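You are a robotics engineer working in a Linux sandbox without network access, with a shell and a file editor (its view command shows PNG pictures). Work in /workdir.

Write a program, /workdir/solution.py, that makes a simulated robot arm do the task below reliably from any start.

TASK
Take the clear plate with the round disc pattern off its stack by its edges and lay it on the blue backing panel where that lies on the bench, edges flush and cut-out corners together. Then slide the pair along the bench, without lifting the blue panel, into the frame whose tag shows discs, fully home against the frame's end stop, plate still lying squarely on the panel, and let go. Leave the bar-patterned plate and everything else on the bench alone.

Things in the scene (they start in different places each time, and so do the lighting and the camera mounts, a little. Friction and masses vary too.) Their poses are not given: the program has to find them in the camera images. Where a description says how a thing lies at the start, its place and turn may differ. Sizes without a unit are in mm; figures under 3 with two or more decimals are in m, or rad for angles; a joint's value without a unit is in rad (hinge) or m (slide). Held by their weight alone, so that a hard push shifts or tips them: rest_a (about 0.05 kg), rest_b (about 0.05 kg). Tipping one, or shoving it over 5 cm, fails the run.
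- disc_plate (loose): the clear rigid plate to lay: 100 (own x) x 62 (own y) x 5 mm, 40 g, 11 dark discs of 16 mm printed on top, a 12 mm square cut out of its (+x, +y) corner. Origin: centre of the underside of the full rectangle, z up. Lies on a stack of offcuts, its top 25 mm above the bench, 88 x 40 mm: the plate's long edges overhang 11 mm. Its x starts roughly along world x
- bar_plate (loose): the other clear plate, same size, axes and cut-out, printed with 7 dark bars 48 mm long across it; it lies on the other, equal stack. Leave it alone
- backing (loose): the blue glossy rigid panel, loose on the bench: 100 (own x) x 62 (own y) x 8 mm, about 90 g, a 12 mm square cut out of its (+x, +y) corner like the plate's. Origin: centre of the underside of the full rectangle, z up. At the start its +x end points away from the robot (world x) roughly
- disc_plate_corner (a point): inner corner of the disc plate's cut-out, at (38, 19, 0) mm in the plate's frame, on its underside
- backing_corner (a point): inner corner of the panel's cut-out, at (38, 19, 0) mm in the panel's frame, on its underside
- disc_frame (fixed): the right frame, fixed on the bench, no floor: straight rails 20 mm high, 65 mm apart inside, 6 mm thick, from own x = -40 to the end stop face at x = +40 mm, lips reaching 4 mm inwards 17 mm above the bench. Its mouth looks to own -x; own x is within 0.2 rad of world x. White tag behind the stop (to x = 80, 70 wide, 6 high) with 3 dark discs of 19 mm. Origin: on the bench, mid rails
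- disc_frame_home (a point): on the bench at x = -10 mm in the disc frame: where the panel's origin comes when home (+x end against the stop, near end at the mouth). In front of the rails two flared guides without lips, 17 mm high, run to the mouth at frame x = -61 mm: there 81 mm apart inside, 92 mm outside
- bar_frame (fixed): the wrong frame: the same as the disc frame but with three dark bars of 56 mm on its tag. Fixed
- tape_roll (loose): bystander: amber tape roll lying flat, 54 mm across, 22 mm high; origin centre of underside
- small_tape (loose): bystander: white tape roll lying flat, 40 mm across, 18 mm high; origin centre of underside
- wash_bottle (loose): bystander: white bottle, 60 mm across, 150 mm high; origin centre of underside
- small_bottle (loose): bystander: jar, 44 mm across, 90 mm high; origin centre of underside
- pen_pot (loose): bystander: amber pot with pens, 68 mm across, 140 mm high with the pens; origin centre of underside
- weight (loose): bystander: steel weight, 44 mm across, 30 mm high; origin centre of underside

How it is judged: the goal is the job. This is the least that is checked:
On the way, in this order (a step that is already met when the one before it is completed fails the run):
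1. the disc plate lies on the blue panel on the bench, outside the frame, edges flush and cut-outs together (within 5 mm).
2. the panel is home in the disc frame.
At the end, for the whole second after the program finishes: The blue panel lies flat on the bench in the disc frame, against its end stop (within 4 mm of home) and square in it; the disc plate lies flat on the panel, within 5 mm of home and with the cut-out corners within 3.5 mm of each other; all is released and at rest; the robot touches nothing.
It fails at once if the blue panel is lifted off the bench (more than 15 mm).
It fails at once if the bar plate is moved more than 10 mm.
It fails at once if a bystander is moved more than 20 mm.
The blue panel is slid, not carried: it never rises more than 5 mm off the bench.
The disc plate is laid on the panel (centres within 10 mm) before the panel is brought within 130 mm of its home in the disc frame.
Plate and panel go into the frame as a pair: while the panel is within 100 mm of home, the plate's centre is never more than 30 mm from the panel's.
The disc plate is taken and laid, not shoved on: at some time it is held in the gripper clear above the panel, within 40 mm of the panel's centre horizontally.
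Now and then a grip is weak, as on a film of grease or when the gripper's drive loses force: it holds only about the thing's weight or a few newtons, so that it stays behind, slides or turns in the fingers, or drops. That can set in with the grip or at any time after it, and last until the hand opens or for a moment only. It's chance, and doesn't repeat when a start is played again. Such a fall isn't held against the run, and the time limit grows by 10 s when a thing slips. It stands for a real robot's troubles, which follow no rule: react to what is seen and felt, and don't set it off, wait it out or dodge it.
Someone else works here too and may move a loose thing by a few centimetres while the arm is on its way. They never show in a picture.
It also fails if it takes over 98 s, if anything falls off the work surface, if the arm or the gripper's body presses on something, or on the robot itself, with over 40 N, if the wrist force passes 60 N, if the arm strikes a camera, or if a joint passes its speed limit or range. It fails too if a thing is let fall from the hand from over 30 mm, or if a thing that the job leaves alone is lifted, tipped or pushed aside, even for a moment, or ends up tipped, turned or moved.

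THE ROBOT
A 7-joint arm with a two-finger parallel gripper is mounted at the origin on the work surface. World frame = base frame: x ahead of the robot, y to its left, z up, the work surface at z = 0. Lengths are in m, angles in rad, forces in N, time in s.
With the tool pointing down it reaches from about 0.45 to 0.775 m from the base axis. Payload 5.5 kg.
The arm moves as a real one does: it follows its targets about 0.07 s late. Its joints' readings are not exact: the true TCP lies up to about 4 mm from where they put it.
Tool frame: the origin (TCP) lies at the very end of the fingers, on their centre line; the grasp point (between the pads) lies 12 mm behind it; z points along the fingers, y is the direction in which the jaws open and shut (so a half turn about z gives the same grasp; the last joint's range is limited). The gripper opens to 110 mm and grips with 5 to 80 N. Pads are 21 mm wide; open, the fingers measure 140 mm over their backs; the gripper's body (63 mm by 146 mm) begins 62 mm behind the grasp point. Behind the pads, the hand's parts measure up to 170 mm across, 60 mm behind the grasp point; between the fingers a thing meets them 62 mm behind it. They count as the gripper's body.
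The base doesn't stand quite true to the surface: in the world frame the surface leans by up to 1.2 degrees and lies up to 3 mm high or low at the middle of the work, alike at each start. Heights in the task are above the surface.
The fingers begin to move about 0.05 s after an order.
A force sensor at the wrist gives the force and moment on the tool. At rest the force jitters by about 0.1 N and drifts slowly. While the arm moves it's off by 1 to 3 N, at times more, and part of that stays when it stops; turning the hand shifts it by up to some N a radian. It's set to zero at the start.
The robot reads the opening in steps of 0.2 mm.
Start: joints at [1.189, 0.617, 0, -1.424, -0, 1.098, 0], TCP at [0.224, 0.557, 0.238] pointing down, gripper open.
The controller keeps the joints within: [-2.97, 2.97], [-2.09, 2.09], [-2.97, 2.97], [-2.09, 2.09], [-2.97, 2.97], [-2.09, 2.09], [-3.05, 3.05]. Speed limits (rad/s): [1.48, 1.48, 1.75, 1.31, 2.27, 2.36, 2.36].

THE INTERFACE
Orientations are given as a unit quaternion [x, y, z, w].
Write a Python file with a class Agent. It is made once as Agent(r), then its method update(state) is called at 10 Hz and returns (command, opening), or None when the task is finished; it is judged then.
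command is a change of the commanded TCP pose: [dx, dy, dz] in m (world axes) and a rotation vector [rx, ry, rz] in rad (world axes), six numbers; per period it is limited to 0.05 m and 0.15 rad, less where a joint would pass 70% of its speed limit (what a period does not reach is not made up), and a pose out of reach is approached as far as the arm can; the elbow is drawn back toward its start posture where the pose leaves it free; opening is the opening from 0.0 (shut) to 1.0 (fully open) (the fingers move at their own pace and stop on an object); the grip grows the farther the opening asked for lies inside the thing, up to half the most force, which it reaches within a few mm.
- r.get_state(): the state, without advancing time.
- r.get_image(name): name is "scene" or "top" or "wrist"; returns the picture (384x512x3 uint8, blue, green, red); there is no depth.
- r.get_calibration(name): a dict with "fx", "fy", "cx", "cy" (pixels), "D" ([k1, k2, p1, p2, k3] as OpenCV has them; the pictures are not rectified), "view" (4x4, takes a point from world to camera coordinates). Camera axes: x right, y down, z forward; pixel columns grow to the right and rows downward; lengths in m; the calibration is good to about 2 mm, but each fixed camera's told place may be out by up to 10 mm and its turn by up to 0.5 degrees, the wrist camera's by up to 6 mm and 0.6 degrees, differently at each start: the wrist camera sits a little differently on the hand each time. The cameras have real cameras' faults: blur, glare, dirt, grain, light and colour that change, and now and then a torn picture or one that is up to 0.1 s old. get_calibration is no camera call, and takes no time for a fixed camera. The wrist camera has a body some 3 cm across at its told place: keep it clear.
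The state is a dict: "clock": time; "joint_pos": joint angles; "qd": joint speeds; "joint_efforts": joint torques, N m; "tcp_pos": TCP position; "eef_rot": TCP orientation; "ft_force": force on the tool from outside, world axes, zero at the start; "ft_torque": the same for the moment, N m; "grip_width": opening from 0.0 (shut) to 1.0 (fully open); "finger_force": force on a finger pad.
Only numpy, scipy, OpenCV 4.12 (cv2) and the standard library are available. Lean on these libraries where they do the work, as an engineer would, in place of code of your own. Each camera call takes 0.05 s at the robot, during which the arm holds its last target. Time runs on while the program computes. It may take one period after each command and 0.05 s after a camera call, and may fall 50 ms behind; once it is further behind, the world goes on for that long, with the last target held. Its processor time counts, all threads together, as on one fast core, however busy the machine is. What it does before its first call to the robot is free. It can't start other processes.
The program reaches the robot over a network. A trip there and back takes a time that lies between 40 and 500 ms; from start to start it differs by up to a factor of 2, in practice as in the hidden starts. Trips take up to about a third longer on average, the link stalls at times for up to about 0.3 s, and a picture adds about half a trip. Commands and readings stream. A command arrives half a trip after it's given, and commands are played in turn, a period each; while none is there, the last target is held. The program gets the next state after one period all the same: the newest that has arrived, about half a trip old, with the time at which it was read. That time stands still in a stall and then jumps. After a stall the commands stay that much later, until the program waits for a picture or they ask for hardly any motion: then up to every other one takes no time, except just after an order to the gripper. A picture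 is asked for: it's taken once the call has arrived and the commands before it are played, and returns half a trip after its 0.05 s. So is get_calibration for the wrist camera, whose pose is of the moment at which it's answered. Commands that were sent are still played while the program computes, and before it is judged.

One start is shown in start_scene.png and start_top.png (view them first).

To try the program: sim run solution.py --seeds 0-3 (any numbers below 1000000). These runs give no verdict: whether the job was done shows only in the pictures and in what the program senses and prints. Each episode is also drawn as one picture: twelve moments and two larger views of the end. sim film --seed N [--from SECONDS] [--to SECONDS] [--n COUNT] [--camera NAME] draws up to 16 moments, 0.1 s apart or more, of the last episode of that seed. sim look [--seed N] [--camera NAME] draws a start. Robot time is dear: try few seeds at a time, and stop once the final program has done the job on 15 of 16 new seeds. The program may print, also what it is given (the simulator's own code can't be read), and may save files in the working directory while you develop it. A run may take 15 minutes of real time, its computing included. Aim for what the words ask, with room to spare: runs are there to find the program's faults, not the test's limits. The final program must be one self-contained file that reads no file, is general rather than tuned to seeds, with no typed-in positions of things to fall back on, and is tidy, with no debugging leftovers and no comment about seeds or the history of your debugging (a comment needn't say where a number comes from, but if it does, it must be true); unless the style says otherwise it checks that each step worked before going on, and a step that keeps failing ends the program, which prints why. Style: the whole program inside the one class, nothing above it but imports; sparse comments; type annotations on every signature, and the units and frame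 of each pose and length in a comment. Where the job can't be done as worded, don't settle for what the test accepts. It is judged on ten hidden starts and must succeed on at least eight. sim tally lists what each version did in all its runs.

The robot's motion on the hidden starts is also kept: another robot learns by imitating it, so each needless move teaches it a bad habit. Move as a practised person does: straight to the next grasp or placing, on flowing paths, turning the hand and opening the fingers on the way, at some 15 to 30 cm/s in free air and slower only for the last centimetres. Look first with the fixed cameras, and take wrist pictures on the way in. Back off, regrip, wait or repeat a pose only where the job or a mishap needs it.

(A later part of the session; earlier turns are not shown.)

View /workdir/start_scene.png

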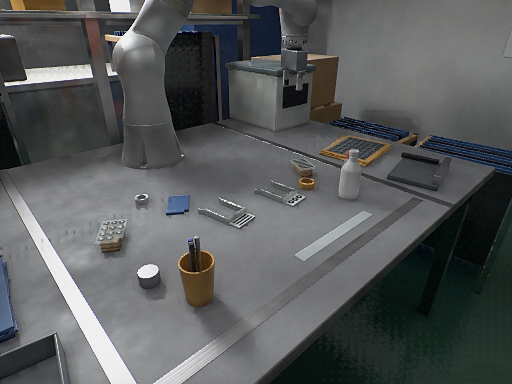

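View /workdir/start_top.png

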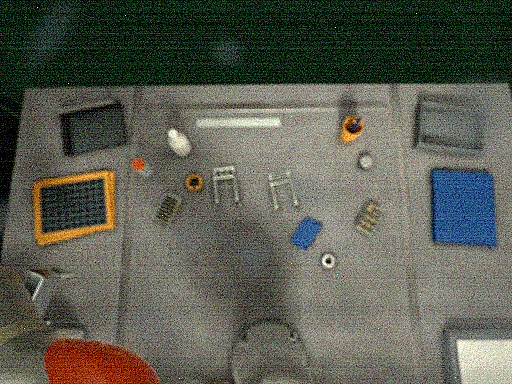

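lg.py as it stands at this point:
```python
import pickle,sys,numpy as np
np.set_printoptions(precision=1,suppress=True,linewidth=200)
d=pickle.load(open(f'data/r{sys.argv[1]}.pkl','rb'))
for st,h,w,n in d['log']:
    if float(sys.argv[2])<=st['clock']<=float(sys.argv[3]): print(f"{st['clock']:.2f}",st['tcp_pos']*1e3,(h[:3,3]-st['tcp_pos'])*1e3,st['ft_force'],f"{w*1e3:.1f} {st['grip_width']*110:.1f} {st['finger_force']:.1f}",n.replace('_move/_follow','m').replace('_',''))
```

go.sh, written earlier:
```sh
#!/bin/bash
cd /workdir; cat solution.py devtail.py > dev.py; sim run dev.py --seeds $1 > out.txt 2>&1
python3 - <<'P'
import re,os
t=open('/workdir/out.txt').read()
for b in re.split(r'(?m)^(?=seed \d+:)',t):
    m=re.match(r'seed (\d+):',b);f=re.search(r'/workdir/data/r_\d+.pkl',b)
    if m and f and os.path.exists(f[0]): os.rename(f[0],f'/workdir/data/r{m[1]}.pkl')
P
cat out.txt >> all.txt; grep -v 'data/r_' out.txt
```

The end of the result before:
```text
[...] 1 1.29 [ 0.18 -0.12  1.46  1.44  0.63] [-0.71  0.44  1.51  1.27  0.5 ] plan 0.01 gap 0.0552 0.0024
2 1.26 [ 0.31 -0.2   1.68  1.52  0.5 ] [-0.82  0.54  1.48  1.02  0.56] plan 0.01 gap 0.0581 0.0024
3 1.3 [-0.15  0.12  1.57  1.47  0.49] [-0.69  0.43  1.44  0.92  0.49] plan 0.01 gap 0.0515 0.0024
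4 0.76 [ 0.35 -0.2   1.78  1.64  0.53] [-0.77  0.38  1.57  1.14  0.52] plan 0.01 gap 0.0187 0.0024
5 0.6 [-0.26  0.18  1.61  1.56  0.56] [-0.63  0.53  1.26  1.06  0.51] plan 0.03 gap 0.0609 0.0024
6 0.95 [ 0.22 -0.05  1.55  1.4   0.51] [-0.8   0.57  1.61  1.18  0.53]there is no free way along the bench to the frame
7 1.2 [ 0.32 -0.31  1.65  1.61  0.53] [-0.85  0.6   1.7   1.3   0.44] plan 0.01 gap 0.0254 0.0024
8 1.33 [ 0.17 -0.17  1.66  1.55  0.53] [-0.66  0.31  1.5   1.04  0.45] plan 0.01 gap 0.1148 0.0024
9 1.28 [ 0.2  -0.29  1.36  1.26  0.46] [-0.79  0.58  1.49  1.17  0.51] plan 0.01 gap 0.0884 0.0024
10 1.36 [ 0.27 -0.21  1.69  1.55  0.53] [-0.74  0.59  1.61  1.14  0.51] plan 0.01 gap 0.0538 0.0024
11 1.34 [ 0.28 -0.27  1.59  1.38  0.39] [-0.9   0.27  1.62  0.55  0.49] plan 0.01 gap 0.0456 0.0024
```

```bash
cd /workdir; ./go.sh 7; python3 lg.py 7 6 40 | cut -c1-150; python3 rp.py 7 >/dev/null
```

View /workdir/o0.png

```text
seed 7: ran (22.8 s, 0.73 s of it while the program computed)
  peaks (forces smoothed over 0.04 s; joint_speed as a share of its limit): {'wrist_N': 15.75, 'joint_speed': 0.45}
  printed:
      0.0 _survey ['x521.5 y-206.8 yaw-3.1 h25.0 tilt0.6', 'x435.4 y27.3 yaw-14.0 h0.0 tilt0.6', 'x700.4 y146.7 yaw-11.1 h0.0 tilt0.6'] [1171ms]
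      5.7 _calibrate [ 0.7 -1.6 -0.3] [267ms]
      5.7 _find_plate x519.6 y-210.8 yaw-2.6 h25.5 tilt0.6 [43ms]
      5.7 _note_bench (0.025, np.float64(-1.6), array([ 0.5, -0. ,  9.9])) [0ms]
      8.9 _find_plate x435.7 y27.2 yaw-14.0 h35.5 tilt0.4 [37ms]
      8.9 _spot_panel x442.3 y27.3 yaw-13.8 h0.0 tilt0.6 [12ms]
      8.9 _fit_panel x439.1 y28.1 yaw-14.1 h0.9 tilt0.6 [68ms]
      8.9 _note_bench (0.0, np.float64(1.7), array([ 1. , -0.5, 11.2])) [0ms]
      8.9 _shift_survey [-1.9 -3.9  3.6  0.8] [0ms]
      9.6-11.2 creep True went 1.89
      11.2 _note_bench (0.008, np.float64(0.6), array([ 0.5, -0. , 10. ])) [0ms]
      12.5 _find_plate x439.2 y28.0 yaw-14.0 h7.8 tilt0.6 [24ms]
      12.5 _fit_panel x438.6 y28.2 yaw-13.9 h4.6 tilt0.6 [72ms]
      14.4 _fit_frame x704.4 y147.7 yaw-10.5 h-1.1 tilt0.6 [446ms]
      14.4 _find_plate x594.8 y167.7 yaw-11.1 h7.8 tilt0.5 [24ms]
      14.4 _fit_panel x594.3 y167.9 yaw-11.1 h4.5 tilt0.6 [80ms]
      18.4 _fit_frame x704.7 y147.1 yaw-10.2 h-0.4 tilt0.6 [59ms]
      18.7-20.3 creep True went 1.58
      21.5 _find_plate x696.0 y149.7 yaw-10.3 h7.4 tilt0.7 [31ms]
    Done: the pair is home.
seed 7 drawn, picture: /workdir/pics/film_17_7.png
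1 run
6.09 [ 521.2 -207.9   56.1] [ -1.5  -3.  -21.4] [-0.3 -3.4  0.6] 74.0 74.6 0.0 layplate/graspplate/m
6.20 [ 520.4 -209.7   50.4] [ -0.8  -1.1 -22.3] [-0.3 -3.2  1. ] 74.0 74.0 0.0 layplate/graspplate/m
6.29 [ 519.8 -210.7   42.4] [ -0.2  -0.1 -17.7] [-1.5 -3.7  0.9] 74.0 74.0 0.0 layplate/graspplate/m
6.39 [ 519.6 -210.8   33.6] [ 0.   0.1 -9.7] [-0.4 -3.5 -0.5] 74.0 74.0 0.0 layplate/graspplate/m
6.47 [ 519.5 -210.8   28.7] [ 0.1  0.  -4.8] [-0.4 -3.3 -0.9] 56.0 74.0 0.0 layplate/graspplate/close
6.60 [ 519.5 -210.7   24.5] [ 0.1 -0.  -0.6] [-0.4 -3.7 -0. ] 56.0 74.0 0.0 layplate/graspplate/close
6.70 [ 519.6 -210.8   23.9] [ 0. -0.  0.] [-0.4 -3.6  0.2] 56.0 67.2 0.0 layplate/graspplate/close
6.77 [ 519.6 -210.8   23.9] [ 0.  -0.   1.4] [-0.3 -3.4 -0.1] 56.0 61.1 40.0 layplate/m
6.89 [ 519.6 -210.8   23.9] [-0.1  0.3  7.1] [-0.2 -3.5 -0.3] 56.0 61.1 40.0 layplate/m
6.99 [ 519.6 -210.7   24.2] [-1.   3.  16.1] [-0.4 -3.7 -0.5] 56.0 61.1 40.0 layplate/m
7.09 [ 519.5 -210.7   26.6] [-4.1 11.9 22.2] [-0.7 -3.5 -1.6] 56.0 61.1 40.0 layplate/m
7.20 [ 519.  -209.6   33.5] [-9.4 27.2 20.4] [-0.5 -4.3 -0.9] 56.0 61.1 40.0 layplate/m
7.28 [ 518.  -206.4   41.1] [-15.9  45.1  15.5] [ 0.6 -5.4  0.4] 56.0 61.1 40.0 layplate/m
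7.40 [ 513.8 -194.3   50.1] [-19.7  55.6   7.6] [ 0.2 -5.1 -0.9] 56.0 61.1 40.0 layplate/m
7.49 [ 508.3 -178.4   54.3] [-22.3  62.5   3.5] [ 0.2 -4.8 -0.2] 56.0 61.1 40.0 layplate/m
7.59 [ 500.8 -157.    56.7] [-22.8  63.9   0.6] [-0.2 -3.7  0.4] 56.0 61.1 40.0 layplate/m
7.69 [ 492.8 -134.3   57.7] [-22.9  64.   -1.4] [-0.3 -2.3 -1. ] 56.0 61.1 40.0 layplate/m
7.80 [ 484.  -109.5   57.7] [-22.2  62.1  -3. ] [-0.4 -3.5  0.1] 56.0 61.1 40.0 layplate/m
7.90 [476.  -86.7  57. ] [-21.7  60.8  -4.4] [-0.6 -3.4 -0.6] 56.0 61.1 40.0 layplate/m
7.99 [468.6 -65.7  56. ] [-20.9  58.4  -5.9] [-1.3 -4.4  1.3] 56.0 61.1 40.0 layplate/m
8.10 [460.  -41.4  54.1] [-17.4  48.7  -6.9] [-1.3 -3.2 -0.3] 56.0 61.1 40.0 layplate/m
8.19 [453.2 -22.3  52.1] [-14.4  40.4  -8.1] [-1.5 -2.8 -0.7] 56.0 61.1 40.0 layplate/m
8.30 [446.4  -3.3  49.3] [-10.   27.9  -8.8] [-1.2 -3.3 -0.7] 56.0 61.1 40.0 layplate/m
8.39 [441.9   9.3  46.6] [-6.3 17.7 -8.9] [-1.8 -2.6 -1.4] 56.0 61.1 40.0 layplate/m
8.48 [438.6  18.6  43.6] [-3.1  8.7 -6.8] [-1.4 -2.4 -0.6] 56.0 61.1 40.0 layplate/m
8.59 [436.3  25.   40. ] [-0.9  2.3 -3.3] [-0.9 -2.6 -0. ] 56.0 61.1 40.0 layplate/seeheldplate/look/hold
8.67 [435.6  26.8  38. ] [ 0.2  0.6 -2.5] [-1.1 -3.2 -1. ] 56.0 61.1 40.0 layplate/setdown/m
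9.07 [435.4  27.3  36.8] [ 1.8  0.4 -6.1] [-1.  -3.8 -0.5] 56.0 61.1 40.0 layplate/setdown/m
9.17 [435.6  27.3  36.4] [  2.9   0.7 -13.8] [-0.6 -3.9 -0.8] 56.0 61.1 40.0 layplate/setdown/m
9.28 [436.4  27.5  33.8] [  2.4   0.6 -18.3] [-1.1 -4.1 -0.5] 56.0 61.1 40.0 layplate/setdown/m
9.37 [437.6  27.8  28.4] [  1.2   0.3 -16.5] [-0.8 -4.2  0.2] 56.0 61.1 40.0 layplate/setdown/m
9.46 [438.6  28.1  21.3] [  0.3   0.1 -10.3] [-1.  -4.2 -1.2] 56.0 61.1 40.0 layplate/setdown/m
9.57 [438.8  28.1  14.6] [ 0.1  0.  -3.6] [-0.9 -3.4 -1.1] 56.0 61.1 40.0 layplate/setdown/creep/creep
9.67 [438.7  28.1  11.7] [ 0.1 -0.  -0.7] [-1.  -3.9 -0.7] 56.0 61.1 40.0 layplate/setdown/creep/creep
9.77 [438.8  28.1  11. ] [ 0.1  0.  -0.3] [-1.1 -4.  -0.4] 56.0 61.1 40.0 layplate/setdown/creep/creep
9.87 [438.8  28.1  11. ] [ 0.   0.  -0.5] [-0.9 -4.  -0.4] 56.0 61.1 40.0 layplate/setdown/creep/creep
9.96 [438.9  28.1  11. ] [ 0.   0.  -0.5] [-0.9 -4.2 -0.1] 56.0 61.1 40.0 layplate/setdown/creep/creep
10.07 [438.8  28.2  10.7] [ 0.  -0.  -0.5] [-1.  -4.1 -0.3] 56.0 61.1 40.0 layplate/setdown/creep/creep
10.18 [438.8  28.2  10.5] [ 0.  -0.1 -0.5] [-1.  -4.1 -0.6] 56.0 61.1 40.0 layplate/setdown/creep/creep
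10.28 [438.9  28.1  10.4] [-0.  -0.  -0.5] [-0.9 -3.8 -0.4] 56.0 61.1 40.0 layplate/setdown/creep/creep
10.38 [438.8  28.1  10.2] [ 0.   0.  -0.5] [-1.2 -4.  -0.4] 56.0 61.1 40.0 layplate/setdown/creep/creep
10.46 [438.9  28.1  10. ] [-0.   0.  -0.5] [-1.  -4.1 -0.5] 56.0 61.1 40.0 layplate/setdown/creep/creep
10.57 [438.9  28.1   9.8] [ 0.  -0.  -0.5] [-1.1 -4.  -0.4] 56.0 61.1 40.0 layplate/setdown/creep/creep
10.66 [438.8  28.2   9.7] [ 0.  -0.1 -0.5] [-0.9 -3.8 -0.4] 56.0 61.1 40.0 layplate/setdown/creep/creep
10.77 [438.8  28.1   9.5] [ 0.  -0.  -0.5] [-0.8 -4.  -0.4] 56.0 61.1 40.0 layplate/setdown/creep/creep
10.87 [438.9  28.1   9.3] [ 0.  -0.  -0.5] [-1.  -3.9 -0.3] 56.0 61.1 40.0 layplate/setdown/creep/creep
10.97 [438.8  28.2   9.1] [ 0.  -0.  -0.5] [-0.8 -3.8 -0.5] 56.0 61.1 40.0 layplate/setdown/creep/creep
11.07 [438.9  28.1   9. ] [-0.  -0.   0.1] [-1.8 -3.9  4.8] 56.0 61.1 40.0 layplate/setdown/creep/creep
11.15 [438.9  28.1   8.9] [-0.   0.   0.2] [-2.7 -4.8 11.2] 68.0 61.1 40.0 layplate/grippair/hold
11.27 [438.9  28.2   8.9] [-1.3  0.3  0.1] [-2.8 -4.2 10.2] 68.0 61.1 40.0 layplate/grippair/m
11.37 [438.9  28.2   9.1] [-5.8  1.4 -0.4] [-0.9 -4.  -0. ] 68.0 63.5 0.0 layplate/grippair/m
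11.37 [438.9  28.2   9.1] [-11.5   2.8  -1.7] [-0.9 -4.  -0. ] 68.0 63.5 0.0 layplate/grippair/m
11.37 [438.9  28.2   9.1] [-14.1   3.5  -3.5] [-0.9 -4.  -0. ] 68.0 63.5 0.0 layplate/grippair/m
11.68 [437.7  28.4   9.1] [-13.1   3.3  -4.3] [-0.7 -4.2 -0.1] 68.0 68.0 0.0 layplate/grippair/m
11.78 [436.   28.9   9. ] [-11.5   2.8  -4.2] [-0.4 -4.3 -0.4] 61.0 68.0 0.0 layplate/grippair/hold
11.86 [432.   29.9   8.5] [-7.5  1.8 -3.6] [-0.8 -3.8  0.1] 61.0 68.0 0.0 layplate/grippair/hold
11.93 [428.4  30.8   7.6] [-3.9  0.9 -2.8] [-1.5 -3.8  0.2] 61.0 68.0 0.0 layplate/look/hold
12.06 [424.8  31.6   5.5] [ 0.6  1.3 -0.7] [-1.3 -3.7 -0.4] 61.0 68.0 0.0 slidepair/slide/follow
12.59 [424.5  31.7   4.8] [4.6 5.8 0. ] [-0.8 -4.1 -0.5] 61.0 61.5 22.7 slidepair/slide/follow
12.69 [424.8  32.1   4.8] [11.5 14.6  0.1] [-1.4 -4.3  0.1] 61.0 61.5 22.7 slidepair/slide/follow
12.78 [426.   33.6   4.8] [20.7 26.4  0.3] [-2.  -5.5  0.7] 61.0 61.5 22.7 slidepair/slide/follow
12.88 [430.1  38.8   4.9] [28.7 36.4  0.4] [-3.4 -5.8  2.1] 61.0 61.5 22.7 slidepair/slide/follow
12.98 [437.5  48.2   5. ] [33.7 42.4  0.4] [-2.4 -5.3  1.7] 61.0 61.5 22.7 slidepair/slide/follow
13.08 [448.2  61.5   5.1] [35.7 44.1  0.4] [-1.7 -5.3  1.4] 61.0 61.5 22.7 slidepair/slide/follow
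13.19 [461.3  78.    5.3] [35.7 42.4  0.4] [-1.1 -4.5 -0.4] 61.0 61.5 22.7 slidepair/slide/follow
13.28 [472.7  92.    5.4] [38.  42.5  0.4] [-0.5 -4.   0.3] 61.0 61.5 22.7 slidepair/slide/follow
13.38 [484.3 105.9   5.5] [41.  41.9  0.5] [-1.4 -5.5 -0. ] 61.0 61.5 22.7 slidepair/slide/follow
13.49 [499.6 123.    5.7] [41.1 35.8  0.4] [-0.8 -4.4 -1.7] 61.0 61.5 22.7 slidepair/slide/follow
13.58 [512.3 135.9   5.8] [42.8 30.2  0.4] [-0.6 -4.1 -2.2] 61.0 61.5 22.7 slidepair/slide/follow
13.69 [528.2 149.8   5.9] [38.5 19.8  0.3] [-1.3 -3.9 -2. ] 61.0 61.5 22.7 slidepair/slide/follow
13.79 [543.3 160.2   6. ] [31.5 10.4  0.2] [-0.3 -3.  -1. ] 61.0 61.5 22.7 slidepair/slide/follow
13.88 [556.2 166.4   6.2] [22.8  4.4  0. ] [-0.6 -2.3 -2.1] 61.0 61.5 22.7 slidepair/slide/follow
13.98 [567.4 169.6   6.2] [12.6  1.1  0. ] [-0.1 -2.9 -0.9] 61.0 61.5 22.7 slidepair/slide/follow
14.09 [575.5 170.7   6.2] [4.5 0.1 0. ] [-0.4 -3.7 -0.1] 61.0 61.5 22.7 slidepair/seemouth/look/hold
14.18 [578.9 170.8   6.2] [ 2.1 -0.2 -0. ] [-0.5 -4.1  0.1] 61.0 61.5 22.7 slidepair/slide/follow
14.67 [580.  170.7   6.2] [ 4.8 -0.9 -0. ] [-1.  -4.1 -0.3] 61.0 61.5 22.7 slidepair/slide/follow
14.78 [580.2 170.8   6.2] [10.6 -2.1 -0. ] [-1.6 -3.9 -0.1] 61.0 61.5 22.7 slidepair/slide/follow
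14.89 [582.3 170.4   6.2] [13.7 -2.6 -0. ] [-1.5 -3.7  0.1] 61.0 61.5 22.7 slidepair/slide/follow
14.98 [586.5 169.6   6.2] [12.4 -2.4 -0. ] [-1.7 -4.2  0.1] 61.0 61.5 22.7 slidepair/slide/follow
15.07 [591.3 168.7   6.2] [ 8.3 -1.6 -0. ] [-0.4 -4.  -0.2] 61.0 61.5 22.7 slidepair/slide/follow
15.19 [597.  167.5   6.2] [ 2.5 -0.4  0. ] [-0.7 -3.6 -0. ] 68.0 61.5 22.7 pushhome/hold
15.28 [599.  167.2   6.2] [-0.8  0.2  0. ] [-0.7 -4.1  0.2] 68.0 61.5 22.7 pushhome/m
15.38 [599.5 167.1   6.1] [-6.7  1.2  0. ] [-1.2 -3.9 -0.1] 68.0 61.5 22.7 pushhome/m
15.48 [599.6 167.1   6.2] [-17.3   3.2   0. ] [-0.3 -4.  -0. ] 68.0 67.0 0.0 pushhome/m
15.58 [598.4 167.3   6.1] [-29.7   5.4   0.1] [-0.1 -4.1 -0.5] 68.0 68.0 0.0 pushhome/m
15.68 [594.  168.1   6.2] [-38.9   7.1   0.1] [ 1.1 -4.  -0.5] 68.0 68.0 0.0 pushhome/m
15.78 [585.6 169.6   6.2] [-41.7   7.7   0.1] [ 1.3 -4.  -0.1] 68.0 68.0 0.0 pushhome/m
15.88 [573.  172.    6.2] [-36.6   6.7   0.1] [-0.4 -3.5  0.2] 68.0 68.0 0.0 pushhome/m
15.99 [557.2 174.9   6.2] [-24.6   4.5   0. ] [-2.7 -3.2  0.2] 68.0 68.0 0.0 pushhome/m
16.09 [545.6 177.    6.3] [-14.    2.5   0. ] [-2.4 -4.1  0.2] 68.0 68.0 0.0 pushhome/m
16.19 [537.6 178.5   6.3] [-5.9  1.  -0. ] [-1.9 -3.2 -0.5] 28.0 68.0 0.0 pushhome/hold
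16.29 [533.2 179.3   6.3] [-1.6  0.2 -0. ] [-1.9 -3.6 -0.3] 28.0 68.0 0.0 pushhome/hold
16.38 [531.9 179.6   6.3] [-0.3 -0.  -0. ] [-1.  -3.7  0. ] 28.0 68.0 0.0 pushhome/hold
16.48 [531.6 179.6   6.3] [ 1.4 -0.2 -0. ] [-0.5 -3.7 -0. ] 28.0 45.2 0.0 pushhome/m
16.59 [531.6 179.6   6.3] [ 6.3 -1.2 -0. ] [-0.6 -3.8  0. ] 28.0 29.8 0.0 pushhome/m
16.69 [531.7 179.6   6.3] [13.6 -2.5 -0. ] [-1.1 -3.7 -0. ] 28.0 28.2 0.0 pushhome/m
16.78 [532.8 179.4   6.3] [20.  -3.7 -0.1] [-1.8 -3.6 -0.1] 28.0 28.0 0.0 pushhome/m
16.88 [536.8 178.6   6.3] [23.5 -4.4 -0.1] [-1.3 -3.9 -0.1] 28.0 28.0 0.0 pushhome/m
16.98 [542.9 177.5   6.3] [25.  -4.7 -0.1] [-1.2 -3.7 -0.4] 28.0 28.0 0.0 pushhome/m
17.08 [551.1 176.    6.3] [24.3 -4.5 -0.1] [-0.5 -3.5 -0.3] 28.0 28.0 0.0 pushhome/m
17.19 [559.2 174.5   6.2] [23.8 -4.4 -0. ] [-0.8 -3.9  0.5] 28.0 28.0 0.2 pushhome/m
17.27 [564.9 173.4   6.2] [25.6 -4.7 -0. ] [-0.9 -4.1 -0.1] 28.0 28.0 0.1 pushhome/m
17.38 [573.7 171.8   6.2] [24.4 -4.5 -0. ] [-1.3 -4.   0.1] 28.0 28.0 0.1 pushhome/m
17.48 [581.3 170.4   6.2] [24.4 -4.5 -0. ] [-1.5 -4.3 -0.7] 28.0 28.0 0.2 pushhome/m
17.59 [589.4 168.9   6.2] [23.8 -4.4 -0. ] [-1.4 -4.1 -0. ] 28.0 28.0 0.2 pushhome/m
17.68 [596.4 167.6   6.2] [24.4 -4.5 -0. ] [-1.  -4.1 -0.2] 28.0 28.0 0.2 pushhome/m
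17.77 [602.6 166.5   6.2] [24.7 -4.6 -0. ] [-0.9 -3.4 -0.1] 28.0 28.0 0.2 pushhome/m
17.88 [610.8 164.9   6.1] [20.3 -3.8 -0. ] [-1.4 -3.9 -0.8] 28.0 28.0 0.2 pushhome/m
17.99 [619.6 163.3   6.1] [12.5 -2.3 -0. ] [-0.4 -4.2  0.6] 28.0 28.0 0.1 pushhome/m
18.08 [625.8 162.2   6.1] [ 6.3 -1.2 -0. ] [-0.1 -3.9 -0.4] 28.0 28.0 0.1 pushhome/look/hold
18.19 [630.5 161.3   6.1] [ 2.3 -0.4  0. ] [ 0.1 -4.  -0.2] 28.0 28.0 0.1 pushhome/m
18.52 [632.1 161.    6.1] [ 1.9 -0.3 -0. ] [-0.8 -3.6 -0.1] 28.0 28.0 0.0 pushhome/m
18.60 [632.2 161.    6.1] [ 2.3 -0.4 -0. ] [-1.4 -3.8 -0. ] 28.0 28.0 0.2 pushhome/m
18.73 [633.  160.9   6.1] [ 1.5 -0.3 -0. ] [-1.5 -3.8  0.1] 28.0 28.0 0.2 pushhome/creep/creep
18.82 [634.  160.7   6.1] [ 0.5 -0.1 -0. ] [-0.9 -3.6  0.2] 28.0 28.0 0.2 pushhome/creep/creep
18.93 [634.5 160.6   6.1] [ 0.3 -0.1 -0. ] [-1.1 -3.7  0.3] 28.0 28.0 0.2 pushhome/creep/creep
19.02 [634.5 160.6   6.1] [ 0.5 -0.1  0. ] [-1.2 -3.8 -0. ] 28.0 28.0 0.2 pushhome/creep/creep
19.11 [634.5 160.6   6.1] [ 0.5 -0.1 -0. ] [-1.2 -4.   0.1] 28.0 28.0 0.2 pushhome/creep/creep
19.23 [634.8 160.5   6.1] [ 0.5 -0.1 -0. ] [-1.2 -3.9 -0. ] 28.0 28.0 0.2 pushhome/creep/creep
19.33 [635.  160.5   6.1] [ 0.5 -0.1  0. ] [-1.  -3.9 -0.2] 28.0 28.0 0.2 pushhome/creep/creep
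19.42 [635.1 160.5   6.1] [ 0.5 -0.1 -0. ] [-1.2 -3.8 -0. ] 28.0 28.0 0.2 pushhome/creep/creep
19.52 [635.3 160.4   6.1] [ 0.5 -0.1 -0. ] [-1.2 -3.8 -0.4] 28.0 28.0 0.2 pushhome/creep/creep
19.62 [635.4 160.4   6.1] [ 0.5 -0.1 -0. ] [-1.3 -3.8 -0.1] 28.0 28.0 0.2 pushhome/creep/creep
19.73 [635.6 160.4   6.1] [ 0.5 -0.1  0. ] [-1.2 -3.7 -0.1] 28.0 28.0 0.2 pushhome/creep/creep
19.82 [635.8 160.3   6.1] [ 0.5 -0.1  0. ] [-1.4 -3.6 -0.1] 28.0 28.0 0.2 pushhome/creep/creep
19.93 [636.  160.3   6.1] [ 0.5 -0.1 -0. ] [-1.3 -3.8 -0. ] 28.0 28.0 0.2 pushhome/creep/creep
20.02 [636.1 160.3   6.1] [ 0.5 -0.1 -0. ] [-1.3 -3.7  0.1] 28.0 28.0 0.2 pushhome/creep/creep
20.13 [636.2 160.3   6.1] [ 0.5 -0.1  0. ] [-3.9 -3.2  2. ] 28.0 28.0 1.6 pushhome/creep/creep
20.22 [636.2 160.3   6.1] [-0.1  0.   0. ] [-5.1 -2.9  2.9] 28.0 28.0 2.2 pushhome/creep/creep
20.33 [636.2 160.3   6.1] [-1.2  0.2  0.6] [-6.4 -2.7  3.9] 28.0 28.0 2.9 pushhome/m
20.43 [636.2 160.3   6.1] [-3.8  0.6  4.8] [-3.5 -2.9  1.8] 28.0 28.0 1.5 pushhome/m
20.52 [635.9 160.4   6.2] [-5.8  0.9 14.5] [-0.8 -3.9 -0.4] 28.0 28.0 0.0 pushhome/m
20.62 [634.5 160.5   7.3] [-5.6  0.9 26.1] [-0.5 -4.4 -1.4] 28.0 28.0 0.0 pushhome/m
20.73 [631.8 160.9  12.9] [-3.4  0.4 31.4] [-1.3 -4.  -1.8] 28.0 28.0 0.0 pushhome/m
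20.83 [629.8 161.3  23.1] [-1.5  0.  28.4] [-0.4 -3.1  0. ] 28.0 28.0 0.0 pushhome/m
20.93 [628.8 161.4  34.4] [-0.6 -0.1 20.8] [-1.3 -3.9  0.7] 28.0 28.0 0.0 pushhome/m
21.03 [628.5 161.4  45.6] [-0.3 -0.1 10.5] [-0.5 -3.7  0.7] 28.0 28.0 0.0 pushhome/m
21.12 [628.4 161.3  51.8] [-0.2 -0.   4.3] [-0.4 -3.6  1. ] 28.0 28.0 0.0 pushhome/look/hold
21.23 [628.3 161.3  55.2] [-0.1 -0.   0.9] [-0.6 -3.7  0.8] 28.0 28.0 0.0
```

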